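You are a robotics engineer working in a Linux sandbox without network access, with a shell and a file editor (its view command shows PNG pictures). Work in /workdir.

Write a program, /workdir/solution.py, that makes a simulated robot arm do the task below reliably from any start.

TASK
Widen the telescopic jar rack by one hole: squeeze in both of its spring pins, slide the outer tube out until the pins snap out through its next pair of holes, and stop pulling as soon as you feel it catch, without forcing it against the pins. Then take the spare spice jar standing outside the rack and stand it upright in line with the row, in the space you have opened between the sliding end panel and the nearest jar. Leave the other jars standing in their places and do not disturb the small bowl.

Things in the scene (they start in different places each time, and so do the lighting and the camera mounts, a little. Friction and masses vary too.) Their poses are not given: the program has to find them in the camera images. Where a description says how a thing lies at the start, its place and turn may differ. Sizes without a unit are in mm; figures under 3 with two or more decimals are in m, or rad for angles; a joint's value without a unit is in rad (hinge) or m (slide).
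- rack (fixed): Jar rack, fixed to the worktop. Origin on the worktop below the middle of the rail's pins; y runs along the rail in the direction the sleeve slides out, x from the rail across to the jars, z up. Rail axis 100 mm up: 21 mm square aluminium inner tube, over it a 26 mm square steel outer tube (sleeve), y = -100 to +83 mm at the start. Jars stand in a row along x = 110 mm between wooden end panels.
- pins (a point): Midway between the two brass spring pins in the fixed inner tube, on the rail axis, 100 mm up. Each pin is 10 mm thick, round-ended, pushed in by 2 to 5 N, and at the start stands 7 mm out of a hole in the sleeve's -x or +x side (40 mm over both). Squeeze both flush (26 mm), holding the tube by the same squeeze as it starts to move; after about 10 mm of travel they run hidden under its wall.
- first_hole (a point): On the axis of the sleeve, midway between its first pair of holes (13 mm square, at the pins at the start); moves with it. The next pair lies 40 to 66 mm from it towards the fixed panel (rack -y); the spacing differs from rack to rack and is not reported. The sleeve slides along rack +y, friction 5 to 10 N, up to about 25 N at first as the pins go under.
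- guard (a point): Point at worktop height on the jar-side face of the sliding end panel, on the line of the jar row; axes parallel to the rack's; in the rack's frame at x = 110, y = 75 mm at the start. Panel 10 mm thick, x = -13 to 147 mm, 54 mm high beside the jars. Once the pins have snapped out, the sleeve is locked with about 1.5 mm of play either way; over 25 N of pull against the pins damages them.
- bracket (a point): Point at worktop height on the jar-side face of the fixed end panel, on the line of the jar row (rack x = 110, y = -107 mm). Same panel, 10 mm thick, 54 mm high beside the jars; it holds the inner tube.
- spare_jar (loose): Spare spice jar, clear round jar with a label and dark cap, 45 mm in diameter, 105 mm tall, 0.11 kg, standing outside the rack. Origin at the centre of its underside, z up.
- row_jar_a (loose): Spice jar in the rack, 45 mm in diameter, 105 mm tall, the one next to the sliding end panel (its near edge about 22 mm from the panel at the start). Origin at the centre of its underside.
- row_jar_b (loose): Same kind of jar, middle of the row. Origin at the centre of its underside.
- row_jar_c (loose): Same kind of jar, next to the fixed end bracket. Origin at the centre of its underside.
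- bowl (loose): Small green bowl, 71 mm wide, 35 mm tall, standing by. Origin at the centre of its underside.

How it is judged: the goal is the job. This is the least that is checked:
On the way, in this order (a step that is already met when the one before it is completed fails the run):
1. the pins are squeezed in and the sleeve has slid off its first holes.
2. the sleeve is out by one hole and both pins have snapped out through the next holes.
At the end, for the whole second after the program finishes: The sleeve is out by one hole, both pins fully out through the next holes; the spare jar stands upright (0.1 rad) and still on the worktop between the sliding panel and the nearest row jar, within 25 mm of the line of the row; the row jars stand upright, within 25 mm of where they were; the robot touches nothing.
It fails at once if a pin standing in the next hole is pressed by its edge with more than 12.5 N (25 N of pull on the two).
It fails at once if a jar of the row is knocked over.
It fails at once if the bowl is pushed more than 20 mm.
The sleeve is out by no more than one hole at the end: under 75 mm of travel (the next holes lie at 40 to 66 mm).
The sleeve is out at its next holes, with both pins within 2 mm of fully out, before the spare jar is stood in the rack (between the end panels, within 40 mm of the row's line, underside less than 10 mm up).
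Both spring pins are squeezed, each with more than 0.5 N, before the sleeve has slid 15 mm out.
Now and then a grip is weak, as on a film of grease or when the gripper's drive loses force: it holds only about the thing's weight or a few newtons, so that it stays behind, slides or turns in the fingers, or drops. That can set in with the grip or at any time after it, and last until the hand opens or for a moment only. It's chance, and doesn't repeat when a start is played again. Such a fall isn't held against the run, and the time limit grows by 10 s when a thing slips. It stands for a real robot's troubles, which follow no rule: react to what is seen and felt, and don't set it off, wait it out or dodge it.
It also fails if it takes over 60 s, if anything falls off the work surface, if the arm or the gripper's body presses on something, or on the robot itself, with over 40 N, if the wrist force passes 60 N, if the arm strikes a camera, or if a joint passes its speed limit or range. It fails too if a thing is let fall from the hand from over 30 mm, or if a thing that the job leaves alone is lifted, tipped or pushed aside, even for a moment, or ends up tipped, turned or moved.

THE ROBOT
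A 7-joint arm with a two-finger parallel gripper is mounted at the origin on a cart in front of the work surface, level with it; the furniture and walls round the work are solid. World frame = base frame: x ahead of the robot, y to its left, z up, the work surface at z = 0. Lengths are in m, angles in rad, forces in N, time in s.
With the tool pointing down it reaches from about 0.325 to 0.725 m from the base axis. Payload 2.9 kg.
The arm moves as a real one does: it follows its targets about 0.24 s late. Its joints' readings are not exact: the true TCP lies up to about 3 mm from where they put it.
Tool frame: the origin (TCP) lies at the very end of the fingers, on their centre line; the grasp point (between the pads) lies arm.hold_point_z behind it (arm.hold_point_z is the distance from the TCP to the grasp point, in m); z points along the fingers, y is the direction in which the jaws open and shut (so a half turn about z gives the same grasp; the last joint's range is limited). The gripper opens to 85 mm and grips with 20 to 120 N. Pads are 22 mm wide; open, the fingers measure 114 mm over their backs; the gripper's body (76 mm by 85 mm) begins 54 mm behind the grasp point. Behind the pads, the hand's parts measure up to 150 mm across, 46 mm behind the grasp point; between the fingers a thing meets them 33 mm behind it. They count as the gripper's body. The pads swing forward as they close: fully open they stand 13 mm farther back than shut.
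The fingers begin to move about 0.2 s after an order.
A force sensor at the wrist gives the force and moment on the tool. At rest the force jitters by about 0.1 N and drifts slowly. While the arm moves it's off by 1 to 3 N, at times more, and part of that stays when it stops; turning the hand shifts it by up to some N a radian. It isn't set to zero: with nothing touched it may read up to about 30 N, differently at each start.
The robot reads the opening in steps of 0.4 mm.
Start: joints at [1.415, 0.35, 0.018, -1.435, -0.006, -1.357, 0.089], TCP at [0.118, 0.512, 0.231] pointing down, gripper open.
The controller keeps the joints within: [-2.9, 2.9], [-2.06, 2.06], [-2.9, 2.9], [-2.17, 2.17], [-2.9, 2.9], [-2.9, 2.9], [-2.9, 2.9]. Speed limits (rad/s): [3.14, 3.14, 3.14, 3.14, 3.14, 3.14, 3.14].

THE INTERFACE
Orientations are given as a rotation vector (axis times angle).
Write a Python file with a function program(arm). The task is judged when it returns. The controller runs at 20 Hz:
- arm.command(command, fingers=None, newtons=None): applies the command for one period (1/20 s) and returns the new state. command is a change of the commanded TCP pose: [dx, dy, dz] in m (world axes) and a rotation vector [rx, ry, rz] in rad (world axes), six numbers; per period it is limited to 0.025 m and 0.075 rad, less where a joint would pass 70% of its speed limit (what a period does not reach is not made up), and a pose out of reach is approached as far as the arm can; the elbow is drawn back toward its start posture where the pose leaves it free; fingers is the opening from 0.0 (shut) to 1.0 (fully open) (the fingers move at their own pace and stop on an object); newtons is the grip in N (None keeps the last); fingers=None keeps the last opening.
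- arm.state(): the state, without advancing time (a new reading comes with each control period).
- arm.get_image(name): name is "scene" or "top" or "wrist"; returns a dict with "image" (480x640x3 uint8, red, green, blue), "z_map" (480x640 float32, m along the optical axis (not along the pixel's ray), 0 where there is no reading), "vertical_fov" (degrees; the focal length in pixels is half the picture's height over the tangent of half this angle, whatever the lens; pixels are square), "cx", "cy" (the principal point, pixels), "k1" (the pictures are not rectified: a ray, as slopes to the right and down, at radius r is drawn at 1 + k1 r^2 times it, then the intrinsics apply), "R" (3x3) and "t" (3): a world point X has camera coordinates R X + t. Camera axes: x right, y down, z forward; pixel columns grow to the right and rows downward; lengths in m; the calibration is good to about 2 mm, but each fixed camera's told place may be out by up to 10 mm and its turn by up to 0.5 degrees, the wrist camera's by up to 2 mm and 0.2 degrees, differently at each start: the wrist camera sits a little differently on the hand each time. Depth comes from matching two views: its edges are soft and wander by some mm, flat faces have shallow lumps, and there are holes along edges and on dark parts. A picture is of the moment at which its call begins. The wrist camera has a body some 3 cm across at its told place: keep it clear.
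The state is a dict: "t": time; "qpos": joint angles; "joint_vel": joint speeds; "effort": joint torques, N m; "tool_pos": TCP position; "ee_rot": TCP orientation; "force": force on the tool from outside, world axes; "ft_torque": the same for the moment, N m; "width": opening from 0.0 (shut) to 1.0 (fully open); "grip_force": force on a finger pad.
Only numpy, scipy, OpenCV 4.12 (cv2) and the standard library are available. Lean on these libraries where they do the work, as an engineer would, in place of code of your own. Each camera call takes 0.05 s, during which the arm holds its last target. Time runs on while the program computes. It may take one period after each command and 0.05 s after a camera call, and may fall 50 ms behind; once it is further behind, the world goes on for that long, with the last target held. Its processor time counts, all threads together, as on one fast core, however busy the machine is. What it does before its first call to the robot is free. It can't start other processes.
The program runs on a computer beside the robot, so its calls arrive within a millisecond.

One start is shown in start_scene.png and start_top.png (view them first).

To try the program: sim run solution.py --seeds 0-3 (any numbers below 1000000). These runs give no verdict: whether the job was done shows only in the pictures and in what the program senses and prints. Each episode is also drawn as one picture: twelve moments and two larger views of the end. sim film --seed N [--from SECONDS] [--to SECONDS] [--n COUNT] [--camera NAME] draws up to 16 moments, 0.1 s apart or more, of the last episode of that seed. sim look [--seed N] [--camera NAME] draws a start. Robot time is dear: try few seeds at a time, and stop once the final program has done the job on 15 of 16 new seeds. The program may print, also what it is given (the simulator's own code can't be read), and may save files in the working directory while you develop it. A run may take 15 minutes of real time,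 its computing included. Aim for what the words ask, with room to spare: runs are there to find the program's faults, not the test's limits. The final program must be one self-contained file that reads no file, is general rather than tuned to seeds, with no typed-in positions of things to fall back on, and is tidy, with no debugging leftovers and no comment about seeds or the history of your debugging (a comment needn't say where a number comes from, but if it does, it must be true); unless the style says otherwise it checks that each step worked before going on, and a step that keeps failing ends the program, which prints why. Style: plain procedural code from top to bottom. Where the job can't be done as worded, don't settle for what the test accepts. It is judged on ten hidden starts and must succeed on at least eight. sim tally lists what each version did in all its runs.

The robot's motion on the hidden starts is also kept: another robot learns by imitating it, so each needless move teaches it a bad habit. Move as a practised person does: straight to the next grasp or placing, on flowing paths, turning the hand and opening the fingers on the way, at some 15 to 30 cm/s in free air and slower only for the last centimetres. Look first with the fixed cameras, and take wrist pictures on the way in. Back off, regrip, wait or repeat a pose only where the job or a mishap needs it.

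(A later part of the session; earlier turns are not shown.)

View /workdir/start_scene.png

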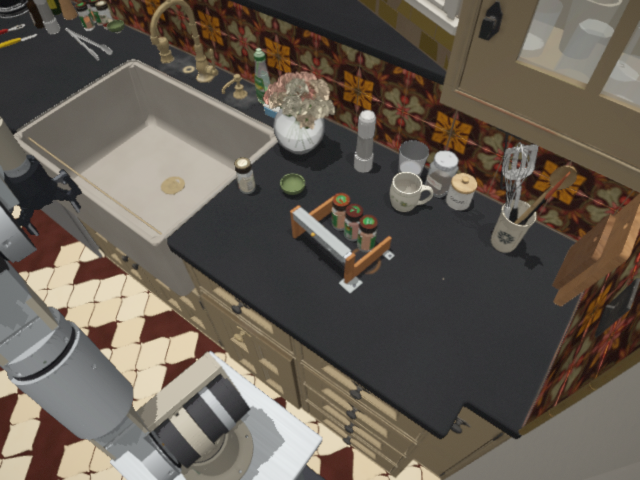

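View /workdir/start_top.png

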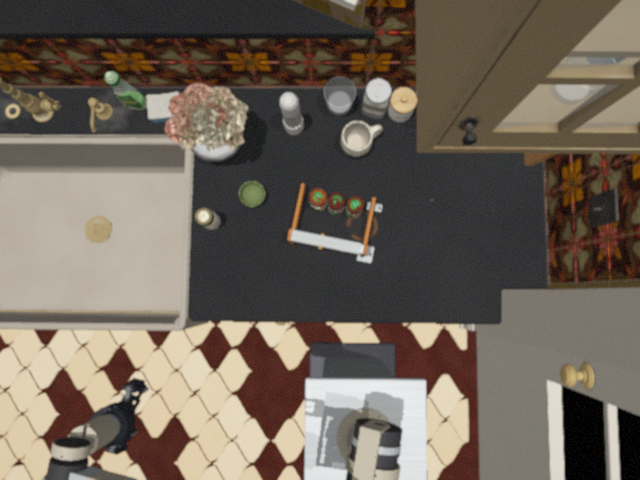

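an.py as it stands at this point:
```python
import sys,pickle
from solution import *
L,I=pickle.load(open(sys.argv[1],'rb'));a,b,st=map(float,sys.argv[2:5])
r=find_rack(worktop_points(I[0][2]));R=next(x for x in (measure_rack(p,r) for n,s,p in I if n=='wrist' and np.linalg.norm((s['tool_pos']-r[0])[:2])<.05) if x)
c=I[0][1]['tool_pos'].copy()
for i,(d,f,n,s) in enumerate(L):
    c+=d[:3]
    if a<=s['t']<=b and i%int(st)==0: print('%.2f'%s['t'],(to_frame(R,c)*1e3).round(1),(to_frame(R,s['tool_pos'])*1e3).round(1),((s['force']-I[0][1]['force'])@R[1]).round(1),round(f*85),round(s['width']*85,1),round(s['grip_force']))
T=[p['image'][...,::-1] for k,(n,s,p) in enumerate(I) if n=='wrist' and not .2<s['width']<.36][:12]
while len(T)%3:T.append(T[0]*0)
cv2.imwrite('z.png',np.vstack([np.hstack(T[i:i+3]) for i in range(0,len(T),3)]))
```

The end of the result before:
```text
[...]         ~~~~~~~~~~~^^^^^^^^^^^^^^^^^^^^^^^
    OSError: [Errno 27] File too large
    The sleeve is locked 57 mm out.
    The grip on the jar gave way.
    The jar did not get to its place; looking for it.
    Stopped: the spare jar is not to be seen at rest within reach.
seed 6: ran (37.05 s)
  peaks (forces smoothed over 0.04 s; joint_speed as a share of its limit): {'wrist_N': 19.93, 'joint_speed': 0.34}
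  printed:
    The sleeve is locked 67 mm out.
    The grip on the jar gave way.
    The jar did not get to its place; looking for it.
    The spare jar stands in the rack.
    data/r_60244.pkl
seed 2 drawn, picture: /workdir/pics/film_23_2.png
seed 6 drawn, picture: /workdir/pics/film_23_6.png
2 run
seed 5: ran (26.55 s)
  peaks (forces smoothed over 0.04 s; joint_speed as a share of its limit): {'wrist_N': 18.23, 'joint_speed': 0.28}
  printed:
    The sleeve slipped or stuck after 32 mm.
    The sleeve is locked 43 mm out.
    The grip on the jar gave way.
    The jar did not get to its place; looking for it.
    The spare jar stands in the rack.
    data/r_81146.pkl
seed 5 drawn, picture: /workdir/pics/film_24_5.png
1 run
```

```bash
cd /workdir; rm data/r_69087.pkl; sim film --seed 2 --from 13.5 --to 18 --n 12 --camera wrist;  sim film --seed 6 --from 15 --to 31 --n 16; wc -l solution.py
```

View /workdir/pics/film_23_2.png

View /workdir/pics/film_23_6.png

```text
picture: /workdir/pics/part_0_2.png
picture: /workdir/pics/part_1_6.png
743 solution.py
```

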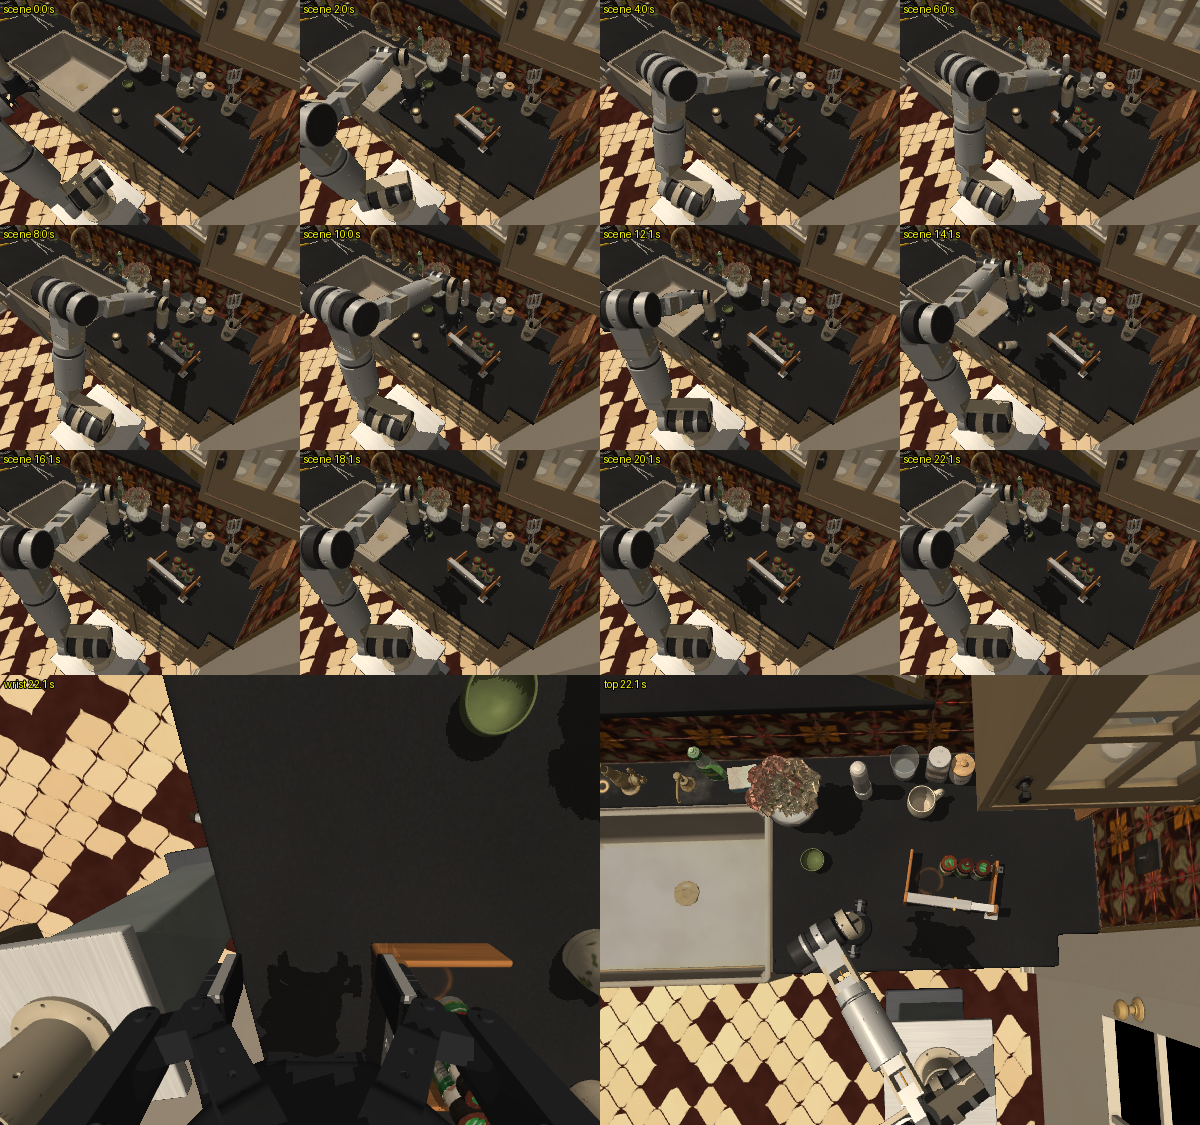

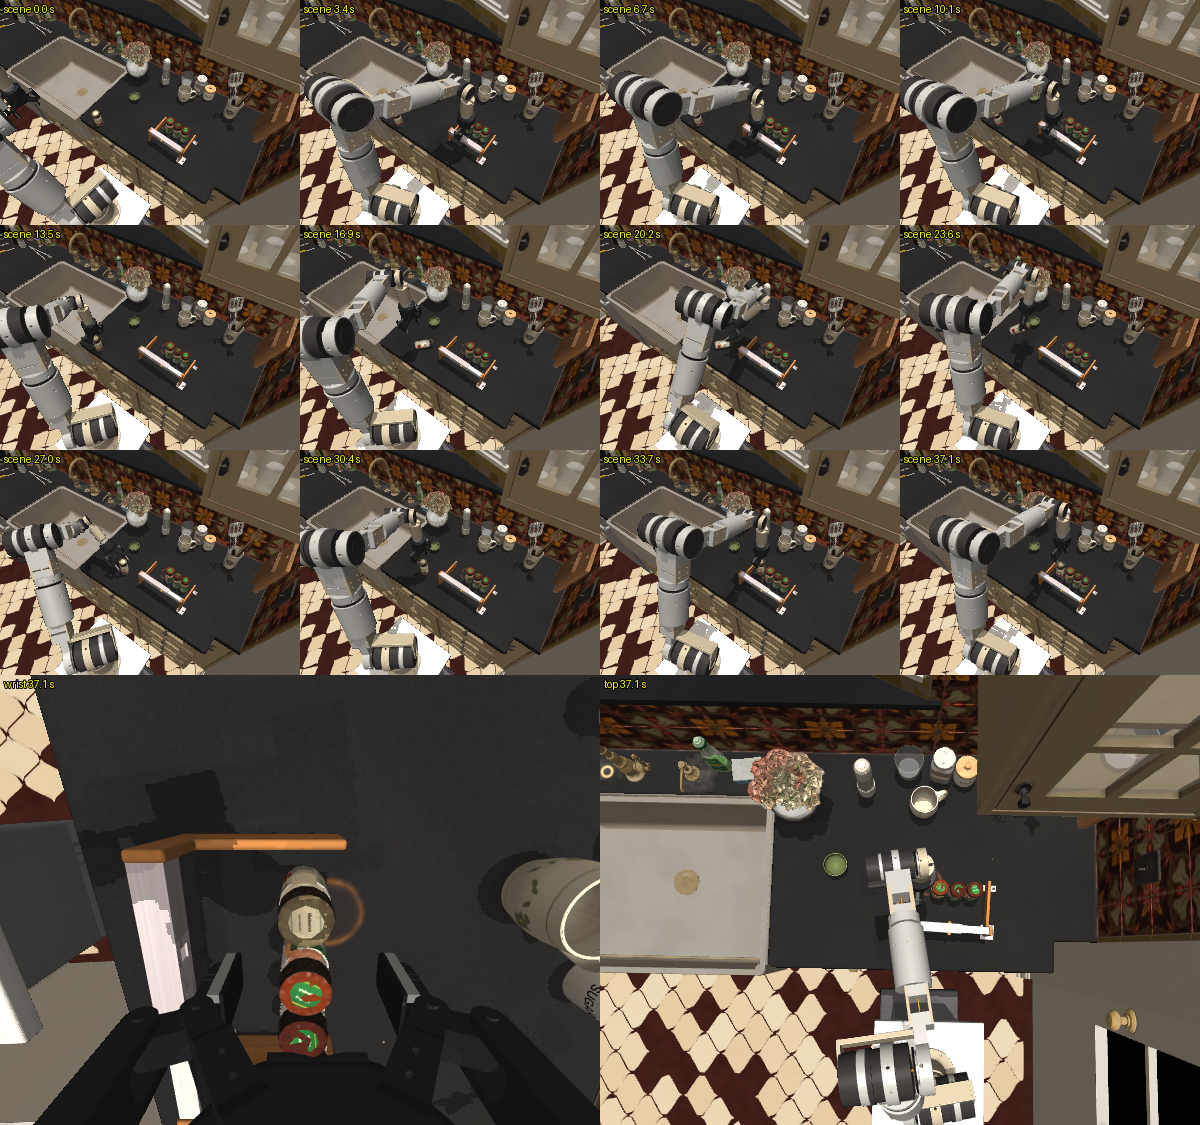

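View /workdir/pics/part_0_2.png

```bash
cd /workdir; python3 an.py data/r_81146.pkl 5.2 10.5 3;  python3 an.py data/r_81146.pkl 14.5 19 3; python3 an.py data/r_60244.pkl 20 29 5; sed -n '/^def pull_sleeve/,$p' solution.py
```

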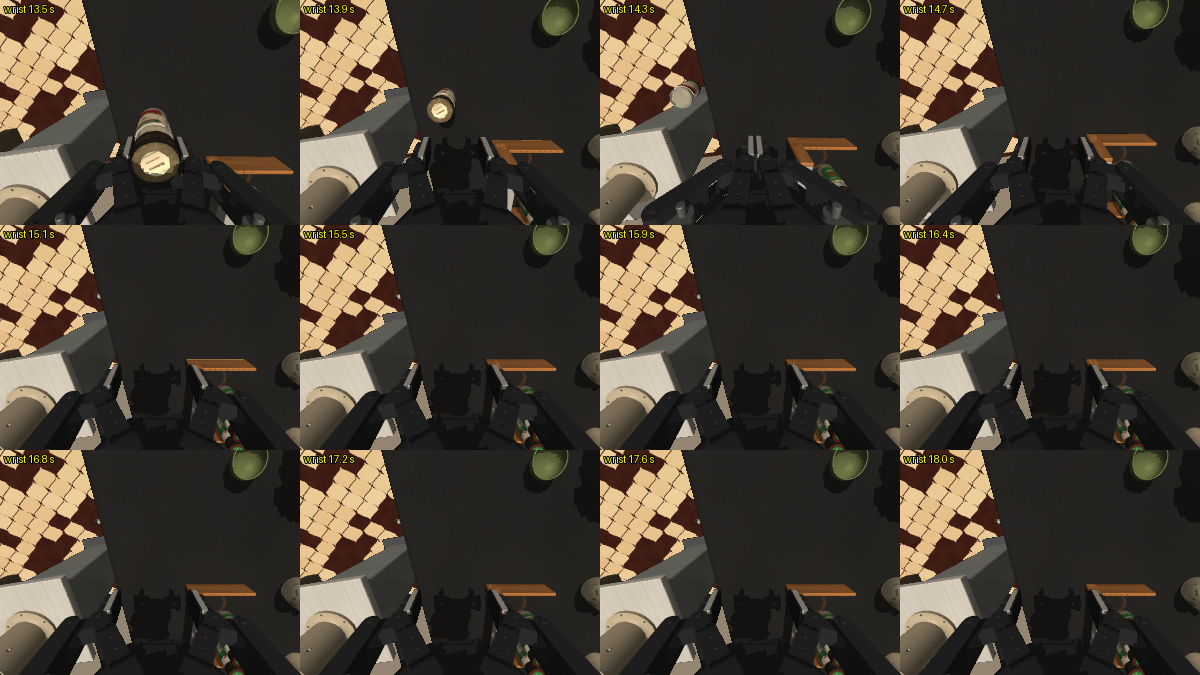

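```text
5.30 [ 0.8 27.1 83.1] [ 0.3  2.6 84.9] [  4.7 -15.2  -6.2] 0 24.9 70
5.55 [ 0.9 34.1 82.7] [ 0.4 15.2 84.9] [ 0.2 -8.2  0.6] 0 24.9 71
5.75 [ 0.9 39.5 82.8] [ 0.4 20.9 84.9] [-0.6 -7.2  2. ] 0 24.9 71
5.95 [ 0.8 42.2 83.1] [ 0.4 26.2 84.9] [-0.7 -7.9  2.5] 0 24.9 71
6.10 [ 0.8 43.9 83.3] [ 0.4 29.  84.9] [-0.2 -7.5  1.5] 28 24.9 71
6.35 [-0.3 40.5 83.5] [ 0.2 47.8 84.2] [ 0.   0.8 -0.8] 28 28.1 0
6.50 [-0.3 40.5 83.5] [ 0.4 43.1 85.6] [ 0.6 -0.8 -0.3] 64 28.1 0
6.65 [-0.3 40.5 83.5] [ 0.3 40.4 86.1] [ 0.4 -0.1  0.1] 64 28.1 0
6.85 [-0.3 40.2 83.5] [ 0.2 39.4 86.3] [ 0.2 -0.3 -0.3] 64 55.8 0
7.00 [-0.2 36.2 83.5] [ 0.2 39.4 86.4] [ 0.  -0.2 -0.1] 64 64.1 0
7.15 [-0.1 27.5 83.4] [ 0.1 38.  86.4] [-0.8 -0.2  0.1] 64 64.1 0
7.30 [-0.  21.5 83.1] [ 0.2 33.9 86.3] [-0.5 -0.3  0.4] 64 64.1 0
7.45 [ 0.  20.5 83. ] [ 0.4 24.2 86.1] [-0.3 -1.1  0. ] 64 64.1 0
7.60 [ 0.  20.5 83. ] [ 0.5 17.5 86. ] [-0.3 -1.3 -0.3] 0 64.1 0
7.75 [ 0.  20.5 83. ] [ 0.4 19.  85.9] [-0.3 -0.2 -0.2] 0 64.1 0
7.90 [ 0.  20.5 83. ] [ 0.5 19.5 85.9] [-0.1 -0.1 -0.2] 0 43.6 0
8.05 [ 0.  20.5 83. ] [ 0.5 19.8 86. ] [-0.1  0.1  4.3] 0 24.9 74
8.25 [ 0.  22.2 83. ] [ 0.5 19.8 86.1] [-0.4 -0.6  1.7] 0 24.9 73
8.40 [ 0.  23.8 83.2] [ 0.5 19.7 86. ] [ 0.1 -2.7  1.1] 0 24.9 73
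8.55 [ 0.1 25.5 83.3] [ 0.5 19.7 86.1] [-0.1 -3.8  0. ] 0 24.9 73
8.70 [ 0.1 27.1 83.2] [ 0.5 19.7 86.1] [ 0.5 -4.2 -1.8] 0 24.9 73
8.85 [ 0.2 28.8 83. ] [ 0.5 19.7 86.1] [ 0.6 -4.9 -3.3] 0 24.9 72
9.00 [ 0.3 30.4 82.7] [ 0.5 20.8 86.1] [ 0.3 -8.  -2.1] 0 24.9 72
9.15 [ 0.3 32.1 82.6] [ 0.5 23.  86.1] [ 0.2 -7.1 -0.3] 0 24.9 73
9.35 [ 0.3 34.3 82.6] [ 0.5 29.1 86.1] [ 0.1 -4.8  1.4] 0 24.9 73
9.50 [ 0.3 35.9 82.7] [ 0.5 29.5 86. ] [-0.8 -7.1  1.7] 0 24.9 73
9.70 [ 0.2 38.1 83. ] [ 0.5 30.8 86. ] [-1.9 -8.6  2.5] 0 24.9 73
9.85 [ 0.2 39.8 83.2] [ 0.5 30.8 86. ] [  0.3 -10.9   0.4] 0 24.9 73
10.00 [ 0.5 30.8 86. ] [ 0.5 30.8 86.1] [  1.2 -11.5  -5.3] 0 24.9 72
10.15 [ 0.5 30.8 86. ] [ 0.5 30.8 86.2] [  0.6  -5.6 -10.2] 64 24.9 71
10.30 [ 0.5 30.8 86. ] [ 0.  33.2 86.7] [ 0.1 -3.9 -0.3] 64 31.0 0
10.50 [ 0.5 30.8 87.9] [ 0.1 38.6 87.8] [-0.7  0.3  0.5] 64 60.2 0
14.50 [ 45.6 277.3 102.7] [ 42.3 274.6  69.7] [-0.6 -0.6 -3. ] 0 43.6 41
14.65 [ 45.9 276.5 130.2] [ 44.  274.9  89.9] [ 0.6  0.4 -0.8] 0 43.6 41
14.80 [ 49.6 265.3 150.9] [ 45.3 274.9 115.6] [-0.7 -1.1 -2.1] 0 43.6 41
14.95 [ 59.7 235.2 159.1] [ 47.4 269.2 138.4] [ 0.1  0.2 -1.9] 0 43.6 41
15.10 [ 73.2 194.8 160.4] [ 54.7 250.1 153.4] [-0.3  2.3 -1. ] 0 43.6 41
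15.25 [ 82.4 167.5 160.9] [ 66.3 216.7 159.4] [-2.5 -0.7 -0.6] 0 43.6 41
15.40 [ 84.1 171.5 160.4] [ 79.  178.5 161.4] [ 0.7 -1.1 -3. ] 0 43.6 41
15.55 [ 87.9 181.1 154.5] [ 83.1 169.1 163.9] [-0.7 -1.2 -2.4] 0 43.6 41
15.70 [ 90.5 187.4 138.8] [ 84.6 181.1 163.2] [ 0.2 -0.8 -2.5] 0 43.6 41
15.85 [ 90.7 188.1 117.6] [ 88.5 186.1 150.9] [ 0.6 -1.6 -1.8] 0 43.6 41
16.00 [ 90.7 188.1  96.3] [ 93.1 189.  133.6] [-0.4 -1.1 -1. ] 0 43.6 41
16.15 [ 90.7 188.1  80. ] [ 92.1 189.3 111.6] [ 0.2 -1.4 -0.6] 0 43.6 41
16.30 [ 90.7 188.1  72.4] [ 91.3 189.4  92.9] [ 0.8 -0.6 -1.4] 0 43.6 41
16.45 [ 90.7 188.1  69.7] [ 91.3 188.1  81.2] [ 0.6 -0.3 -1.8] 0 43.6 41
16.60 [ 90.7 188.1  67.5] [ 91.3 187.7  75.5] [ 0.1 -0.  -2.3] 0 43.6 41
16.75 [ 90.7 188.1  65.2] [ 91.3 187.6  72.2] [-0.6 -0.4 -1. ] 0 43.6 41
16.90 [ 90.7 188.1  62.9] [ 91.3 187.5  69.5] [-0.3 -0.6 -1.3] 0 43.6 41
17.05 [ 91.3 187.4  68.3] [ 91.3 187.4  68.3] [-0.6 -0.   5.7] 0 43.6 41
17.20 [ 91.3 187.4  68.3] [ 91.3 187.4  68.3] [-1.8 -0.1  8. ] 72 43.6 42
17.35 [ 91.3 187.4  68.4] [ 90.6 186.7  68.1] [-0.2 -0.6  1.5] 72 56.9 0
17.50 [ 91.3 187.4  72.4] [ 89.8 186.5  67.7] [-0.2 -0.2  0. ] 72 72.1 0
17.65 [ 91.3 187.4  87.8] [ 88.9 185.7  69.1] [-1.5 -0.8 -1.3] 72 72.1 0
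17.80 [ 91.3 187.4 112.5] [ 90.6 185.4  81.6] [-0.6  0.1 -1.1] 72 72.1 0
17.95 [ 91.3 187.4 139.1] [ 91.8 185.7 102.7] [ 0.4 -1.8 -0.9] 72 72.1 0
18.10 [ 91.3 187.4 165.1] [ 92.1 185.9 127.4] [ 0.6  0.6 -0. ] 72 72.1 0
18.25 [ 91.3 187.4 184.4] [ 92.3 186.  153. ] [-1.   0.  -0.7] 72 72.1 0
18.40 [ 91.3 187.4 191.6] [ 92.3 186.  175. ] [-0.6 -0.8  1. ] 72 72.1 0
18.55 [ 91.3 187.4 192.2] [ 92.1 186.3 188. ] [ 0.8 -0.1 -0.7] 72 72.1 0
18.70 [ 91.3 187.4 192.2] [ 91.8 186.5 192.7] [-0.2  0.1 -0. ] 72 72.1 0
18.90 [ 91.3 187.4 192.2] [ 91.7 186.6 194.4] [-0.4 -0.4 -0.1] 72 72.1 0
20.05 [  6.1 272.3  95. ] [  8.3 271.3 121.4] [-4.   0.6  4.9] 85 85.0 0
20.30 [  6.1 272.3  70.5] [  7.  272.4  96.8] [-4.2 -1.3  3.6] 85 85.0 0
20.55 [  6.1 272.3  46. ] [  6.8 271.8  71.9] [-4.7 -0.7  5.1] 85 85.0 0
20.80 [  6.1 272.3  22.5] [  6.7 271.6  47.3] [-4.8 -1.3  3.6] 85 85.0 0
21.05 [  6.1 272.3  12. ] [  6.6 271.5  25.6] [-4.9 -1.8  3.5] 85 85.0 0
21.30 [  6.1 272.3  11.7] [  6.6 271.5  16.3] [-4.3 -0.4  3.6] 0 85.0 0
21.55 [  6.1 272.3  11.7] [  6.6 271.6  14.8] [-4.3 -0.7  4.1] 0 65.9 0
21.80 [  6.1 272.3  11.8] [  6.7 271.9  15. ] [-4.8 -0.5  7.4] 0 41.4 75
22.05 [  6.1 272.3  25. ] [  6.2 271.7  14.8] [-3.8 -0.7  6.9] 0 42.5 26
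22.30 [  6.1 272.3  66.4] [  5.  270.5  30. ] [-5.7 -0.4  2.2] 0 41.1 77
22.55 [  6.1 272.3 111.9] [  5.4 270.6  71.6] [-5.2  0.9  3.1] 0 41.1 77
22.80 [  6.  272.2 150.3] [  6.7 271.2 117. ] [-4.3 -0.1  2.3] 0 41.1 77
23.05 [  5.4 271.7 162. ] [  6.6 272.9 152.6] [-5.5 -0.6  2.8] 0 41.1 77
23.30 [  4.7 271.2 166.6] [  6.5 273.2 166.8] [-4.9  1.   1. ] 0 41.1 77
23.55 [  3.9 270.7 171.2] [  4.6 273.1 172. ] [-3.9 -0.3  2.3] 0 41.1 77
23.80 [  3.2 270.1 175.7] [  0.8 276.9 176.2] [-3.6  0.3  0.5] 0 41.1 77
24.05 [  2.5 269.6 180.3] [ -4.3 279.4 180.8] [-1.8 -0.2 -2.8] 0 41.1 77
24.30 [  1.7 269.  184.9] [ -5.2 278.  184.4] [-1.5 -0.9 -1.7] 0 41.1 77
24.55 [  1.1 268.6 182.6] [ -5.6 276.9 187.3] [-2.  -1.1 -2.5] 0 41.1 77
24.80 [  1.  268.5 155. ] [ -6.  277.  180.3] [-2.8 -2.5 -3.3] 0 41.1 77
25.05 [  1.  268.5 120.5] [ -0.9 273.5 156.4] [-0.7 -1.7 -3.9] 0 41.1 77
25.30 [  1.  268.5  86.4] [  1.2 269.3 121.4] [-0.2 -2.5 -2.7] 0 41.1 77
25.55 [  1.  268.5  65. ] [  2.3 267.9  88.9] [-0.  -3.  -3.8] 0 41.1 77
25.80 [  1.  268.5  60. ] [  1.9 267.7  69.9] [-0.4 -1.5 -3.7] 0 41.1 77
26.05 [  1.  268.5  56.2] [  1.6 267.8  63.1] [-1.2 -2.2 -3.5] 0 41.1 77
26.30 [  1.  268.5  52.4] [  1.5 267.8  58.9] [-1.  -2.2 -3.8] 0 41.1 77
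26.55 [  1.7 267.5  58.3] [  2.1 267.   58.2] [-1.7 -0.9  5.8] 72 41.1 78
26.80 [  1.7 267.5  58.8] [  1.9 266.1  57.8] [-0.7 -2.4 -2.5] 72 61.6 0
27.05 [  1.7 267.5  77.5] [  1.1 265.5  60.8] [-0.3 -1.8 -2.8] 72 72.1 0
27.30 [  1.7 267.5 119.5] [  1.5 265.9  85.1] [-0.8 -2.5 -1.7] 72 72.1 0
27.55 [  1.7 267.5 162.6] [  1.6 267.1 125.3] [-1.3 -2.1 -3.2] 72 72.1 0
27.80 [  1.7 267.5 187.7] [  2.  267.2 166.1] [-0.3 -2.  -1.9] 72 72.1 0
28.05 [  1.7 267.5 189.4] [  2.1 266.9 187.5] [-1.  -2.5 -2.2] 72 72.1 0
28.35 [  1.7 267.5 189.4] [  2.  266.7 191.7] [-0.5 -2.1 -2.5] 72 72.1 0
28.60 [  1.6 267.9 189.4] [  2.3 266.7 193.6] [-1.4 -3.  -2.8] 72 72.1 0
28.85 [  1.2 269.4 189.4] [  2.9 268.2 193.8] [-0.2 -1.8 -2.4] 72 72.1 0
def pull_sleeve(arm, hand, rack, travel):
    """Pull the gripped sleeve on from its present travel until it catches, sticks or slips.

    Returns True if it caught where the next holes can be.
    """
    state = arm.state()
    grip_y = to_frame(rack, state["tool_pos"])[1] - travel
    sent, checked = state["t"], travel
    travels, drags = [travel] * 3, []
    while travel < HOLE_SPACING[1] + 0.006:
        force = (state["force"] - hand["free_force"]) @ rack[1]
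        pull = -force[1]
        travel = to_frame(rack, state["tool_pos"])[1] - grip_y
        travels.append(travel)
        stalled = travel - travels[-3] < 0.0005
        if travel > 0.014 and not stalled:
            drags.append(pull)
        friction = np.median(drags) if len(drags) > 5 else 10.0
        if travel > HOLE_SPACING[0] - 0.004:
            if pull > SLIDING_PULL or (stalled and pull > friction + CATCH_PULL):
                return True
        elif pull > (SLIDING_PULL if travel > 0.014 and stalled else BREAKAWAY_PULL):
            return False
        if grip_weak(hand, state) or np.linalg.norm(hand["pos"] - state["tool_pos"]) > 0.05:
            return False

        # Every few millimetres, see that the sleeve is keeping up with the hand.
        if travel - checked > 0.005:
            checked = travel
            if travel - sleeve_travel(arm.get_image("wrist"), rack) > 0.0035:
                return False

        # The arm is springy: take up its give quickly, and yield to forces across the rail.
        speed = np.interp(HOLE_SPACING[0] - travel, [0.015, 0.021], [FEEL_SPEED, PULL_SPEED])
        if travel < 0.014 and travel - travels[0] < 0.001 and pull < 10.0:
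            speed = TAKE_UP_SPEED
        now = arm.state()["t"]
        shift = np.array([0.0006 * force[0], speed, 0.0006 * force[2]])
        shift *= np.clip(now - sent, PERIOD, 2 * PERIOD)
        sent = now
        state = send(arm, hand, hand["pos"] + rack[1] @ shift, hand["rot"])
    return False


def widen_rack(arm, hand, rack, next_place):
    """Slide the sleeve out by one hole and set off for the next place. Returns the travel."""
    travel = 0.0
    for _ in range(TRIES):
        # The pads cover the pins for as long as they show, and keep off the next holes.
        grasp = to_world(rack, [0.0, max(0.0, travel - 0.010) - 0.001, RAIL_GRASP_Z])
        if not close_on(arm, hand, grasp, hand_down(rack), RAIL_WIDTH, RAIL_GRIP):
            print("The fingers did not close flush on the sleeve.")
            back_off(arm, hand, RAIL_OPENING)
            pic = swoop_and_look(arm, hand, grasp, hand_down(rack))
            rack = measure_rack(pic, rack, travel) or rack
            continue
        caught = pull_sleeve(arm, hand, rack, sleeve_travel(arm.get_image("wrist"), rack))
        relax(arm, hand)
        run_out(arm, hand, 0.15)
        let_go(arm, hand, RAIL_OPENING)
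        travel = sleeve_travel(arm.get_image("wrist"), rack)
        if travel < HOLE_SPACING[0] - 0.004 or not (caught or travel > HOLE_SPACING[1]):
            print(f"The sleeve slipped or stuck after {travel * 1000:.0f} mm.")
            continue

        def risen(state):
            return state["tool_pos"][2] > ALIGNED_Z

        move(arm, hand, at_height(hand["pos"], CLEAR_Z), BRISK)
        if not move(arm, hand, at_height(next_place, HOVER_Z), FAST, until=risen):
            run_out(arm, hand, until=risen)
        if measure_pins(arm.get_image("wrist"), rack) is not None:
            return travel
        if measure_pins(swoop_and_look(arm, hand, rack[0], hand_down(rack)), rack) is not None:
            return travel
        print(f"The pins are not out after {travel * 1000:.0f} mm.")
    raise RuntimeError("the sleeve does not lock in its next holes")


# ---------------------------------------------------------------- the spare jar

def set_down(arm, hand, goal):
    """Lower the held jar until the worktop carries it, expected with the TCP at goal.

    Returns True if it landed there.
    """
    heights, loads = [], []

    def stopped(state):
        heights.append(state["tool_pos"][2])
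        loads.append(state["force"][2])
        load = loads[-1] - np.median(loads)
        resting = len(heights) > 3 and heights[-3] - heights[-1] < 0.0004
        left = heights[-1] - goal[2]
        landing = left < 0.0015 or (left < 0.04 and resting)
        return jar_lost(state) or load > (2.5 if landing else 8.0)

    felt = (move(arm, hand, goal + 0.006 * UP, 0.14, until=stopped)
            or move(arm, hand, goal - 0.016 * UP, CREEP, until=stopped)
            or run_out(arm, hand, 1.0, stopped))
    relax(arm, hand)
    state = arm.state()
    return felt and not jar_lost(state) and state["tool_pos"][2] < goal[2] + 0.04


def carry_lift(rack, travel, start, end):
    """How high a jar must go between two places, with room for it to sag in the fingers."""
    way = np.linspace(start, end, 60)
    rail = box_distance(rack, way, (-PIN_TIP, PIN_TIP), (RAIL_ENDS[0], RAIL_ENDS[1] + travel))
    row = box_distance(rack, way, (ROW_X, ROW_X), (RAIL_ENDS[0], ROW_END - JAR_RADIUS))
    if rail.min() < JAR_RADIUS + 0.008 or row.min() < min(row[-1] - 0.003, 0.06):
        return RAIL_TOP + 0.035
    return PANEL_TOP + 0.04


def put_aside(arm, hand, rack, scenery, grasp_z):
    """Stand the held jar on the nearest free spot outside the rack."""
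    here = hand["trail"][-1][0]
    spots = free_spots(scenery, rack, here, 0.008)
    if len(spots) == 0:
        raise RuntimeError("there is no room to put the jar down")
    move(arm, hand, at_height(spots[0], here[2]), BRISK, until=jar_lost)
    set_down(arm, hand, at_height(spots[0], grasp_z))


def move_jar(arm, hand, rack, scenery, place, spot, lift):
    """Take the jar standing near place and stand it on spot. Returns True if it is seen there."""
    hand["opening"] = JAR_OPENING
    rot = hand_down(rack)
    foot = measure_jar(swoop_and_look(arm, hand, place, rot), place)
    if foot is None:
        return False
    if not close_on(arm, hand, foot + JAR_GRASP_Z * UP, rot, 2 * JAR_RADIUS, JAR_GRIP):
        return False

    def slipping(state):
        return jar_lost(state) or grip_weak(hand, state)

    goal = spot + rack[1] @ ((arm.state()["tool_pos"] - foot) @ rack[1] * [0, 1, 1])
    if (move(arm, hand, hand["pos"] + lift * UP, BRISK, until=slipping)
            or move(arm, hand, goal + lift * UP, FAST, until=slipping)):
        print("The grip on the jar gave way.")
        rest_at(hand, hand["pos"])
        put_aside(arm, hand, rack, scenery, goal[2])
        return False
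    state = arm.state()
    hang = measure_hang(arm.get_image("wrist"), state)
    if hang is not None:
        goal[2] = spot[2] + hang
    if not set_down(arm, hand, goal):
        if not jar_lost(arm.state()):
            print("The jar did not reach the worktop.")
            move(arm, hand, at_height(goal, max(goal[2] + lift, hand["pos"][2] + 0.02)), BRISK)
            put_aside(arm, hand, rack, scenery, goal[2])
        return False
    let_go(arm, hand, JAR_OPENING)
    move(arm, hand, at_height(hand["pos"], CLEAR_Z), BRISK)
    run_out(arm, hand, 1.0, lambda state: state["tool_pos"][2] > JAR_HEIGHT)
    stood = measure_jar(arm.get_image("wrist"), spot, 0.04)
    return stood is not None and np.linalg.norm(stood - spot) < 0.018


def hand_fits(things, pos, rot):
    """Whether the open hand and its camera keep off the given points at a pose."""
    local = rot.inv().apply(things - pos)
    x, y, behind = np.abs(local[:, 0]), np.abs(local[:, 1]), -local[:, 2]
    fingers = (x < 0.02) & (y < 0.065) & (behind > -0.005)
    body = (x < 0.048) & (y < 0.08) & (behind > 0.055)
    camera = np.linalg.norm(local - CAMERA_IN_HAND, axis=1) < 0.04
    return np.sum(fingers | body | camera) < 3


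def right_jar(arm, hand, rack, travel, scenery, rough):
    """Grip the fallen jar with the hand leaning over its cap, and stand it on a free spot."""
    hand["opening"] = FULL_OPENING
    move(arm, hand, at_height(rough[0], HOVER_Z), FAST, hand_down(rough))
    run_out(arm, hand)
    pic = arm.get_image("wrist")
    jar = find_spare(worktop_points(pic, 2), rack, travel)
    if jar is None or jar[1]:
        return
    frame = jar[0]
    _, y, hsv, relief = plan_view(pic, frame, (-0.008, 0.008), (-0.08, 0.08), 0.043, 0.001)
    dark = hsv[..., 2] < 0.4 * np.median(hsv[np.abs(y) < 0.02, 2])
    cap = dark & ~(relief < -0.015) & (np.abs(y) < 0.06)
    if cap.sum() < 30:
        return
    cap_side = np.sign(np.median(y[cap]))

    things = scenery[scenery[:, 2] > 0.015]
    spots = free_spots(scenery, rack, frame[0], 0.04)
    from_middle = 0.02
    for lean in np.radians([45, 30]):
        rot = hand_down(frame, cap_side * lean)
        grasp = (to_world(frame, [0.0, cap_side * from_middle, JAR_RADIUS + 0.005])
                 + rot.apply(arm.hold_point_z * UP))
        if all(hand_fits(things, grasp + z * UP, rot) for z in (0.0, 0.03, 0.06)):
            break
    else:
        raise RuntimeError("the jar has fallen where the hand cannot get at it")
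    upright = hand_down(rack, cap_side * (lean - np.pi / 2))
    foot = to_world(frame, [0.0, -cap_side * JAR_HEIGHT / 2, JAR_RADIUS])
    goals = spots + (upright * rot.inv()).apply(grasp - foot)
    goal = next((goal for goal in goals[::5] if hand_fits(things, goal, upright)), None)
    if goal is None:
        raise RuntimeError("there is no room to stand the fallen jar up")

    move(arm, hand, at_height(grasp, CLEAR_Z), BRISK, rot)
    if not close_on(arm, hand, grasp, rot, 2 * JAR_RADIUS, RAIL_GRIP):
        return
    if (move(arm, hand, at_height(grasp, CLEAR_Z), BRISK, until=jar_lost)
            or move(arm, hand, at_height(goal, HOVER_Z), BRISK, upright, jar_lost)):
        return
    set_down(arm, hand, goal)


def search_jar(arm, hand, rack, travel):
    """Find the jar again after a mishap, once it has stopped rolling."""
    before = None
    for _ in range(12):
        for camera, stride in (("wrist", 2), ("top", 1), ("scene", 1)):
            jar = find_spare(worktop_points(arm.get_image(camera), stride), rack, travel)
            if jar:
                break
        if jar and (jar[1] or (before and np.linalg.norm(jar[0][0] - before[0][0]) < 0.003)):
            return jar
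        before = jar
        run_out(arm, hand, 0.4)
    raise RuntimeError("the spare jar is not to be seen at rest within reach")


def deliver_jar(arm, hand, rack, travel, scenery, place, spot, lift=None):
    """Bring the jar standing near place to spot, picking it up again if it gets away."""
    jar = ((place, rack[1]), True)
    for _ in range(TRIES + 1):
        frame, stands = jar
        if not stands:
            right_jar(arm, hand, rack, travel, scenery, frame)
        elif move_jar(arm, hand, rack, scenery, frame[0], spot,
                      lift or carry_lift(rack, travel, frame[0], spot)):
            return
        else:
            print("The jar did not get to its place; looking for it.")
        lift = None
        back_off(arm, hand, JAR_OPENING)
        jar = search_jar(arm, hand, rack, travel)
        if jar[1] and np.linalg.norm((jar[0][0] - spot)[:2]) < 0.012:
            return
    raise RuntimeError("the spare jar keeps getting away")


# ---------------------------------------------------------------- the job

def survey(arm):
    """From a fixed camera: the scenery less the spare jar, the rack's frame and the jar's place."""
    for camera in ("top", "scene") * 2:
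        points = worktop_points(arm.get_image(camera))
        rack = find_rack(points)
        jar = rack and find_spare(points, rack, 0.0)
        if jar and jar[1]:
            place = jar[0][0]
            points[np.linalg.norm((points - place)[:, :2], axis=1) < JAR_RADIUS + 0.018, 2] = 0.0
            return points, rack, place
    raise RuntimeError("the fixed cameras do not show the rack and the spare jar")


def do_job(arm, hand):
    scenery, rough, place = survey(arm)
    if rack_distance(rough, place) < JAR_RADIUS + 0.003:
        print("The spare jar stands in the sliding panel's way; setting it aside.")
        spots = free_spots(scenery, rough, place, 0.018)
        if len(spots) == 0:
            raise RuntimeError("there is no room to set the spare jar aside")
        deliver_jar(arm, hand, rough, 0.0, scenery, place, spots[0], lift=0.025)
        place = spots[0]

    rack, row_end = approach_rack(arm, hand, rough)
    place = at_height(place, rack[0][2])
    travel = widen_rack(arm, hand, rack, place)
    print(f"The sleeve is locked {travel * 1000:.0f} mm out.")

    swept = box_distance(rough, scenery, PANEL_X, (RAIL_ENDS[1] + 0.02, RAIL_ENDS[1] + travel)) == 0
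    if np.sum(scenery[swept, 2] > 0.015) > 3:
        print("Something stood in the sliding panel's path and may have been nudged.")
    sliding = box_distance(rough, scenery, PANEL_X, (PANEL_Y, RAIL_ENDS[1])) < 0.01
    scenery = np.vstack([scenery, scenery[sliding] + travel * rack[1][:, 1]])
    slot = to_world(rack, [ROW_X, (row_end + PANEL_Y + travel) / 2, 0.0])
    deliver_jar(arm, hand, rack, travel, scenery, place, slot)
    print("The spare jar stands in the rack.")


def program(arm):
    cv2.setNumThreads(1)
    state = arm.state()
    hand = {"pos": state["tool_pos"], "rot": Rotation.from_rotvec(state["ee_rot"]),
            "opening": RAIL_OPENING, "grip": RAIL_GRIP}
    rest_at(hand, hand["pos"])
    try:
        do_job(arm, hand)
    except RuntimeError as reason:
        print(f"Stopped: {reason}.")
    run_out(arm, hand, 0.3)
```

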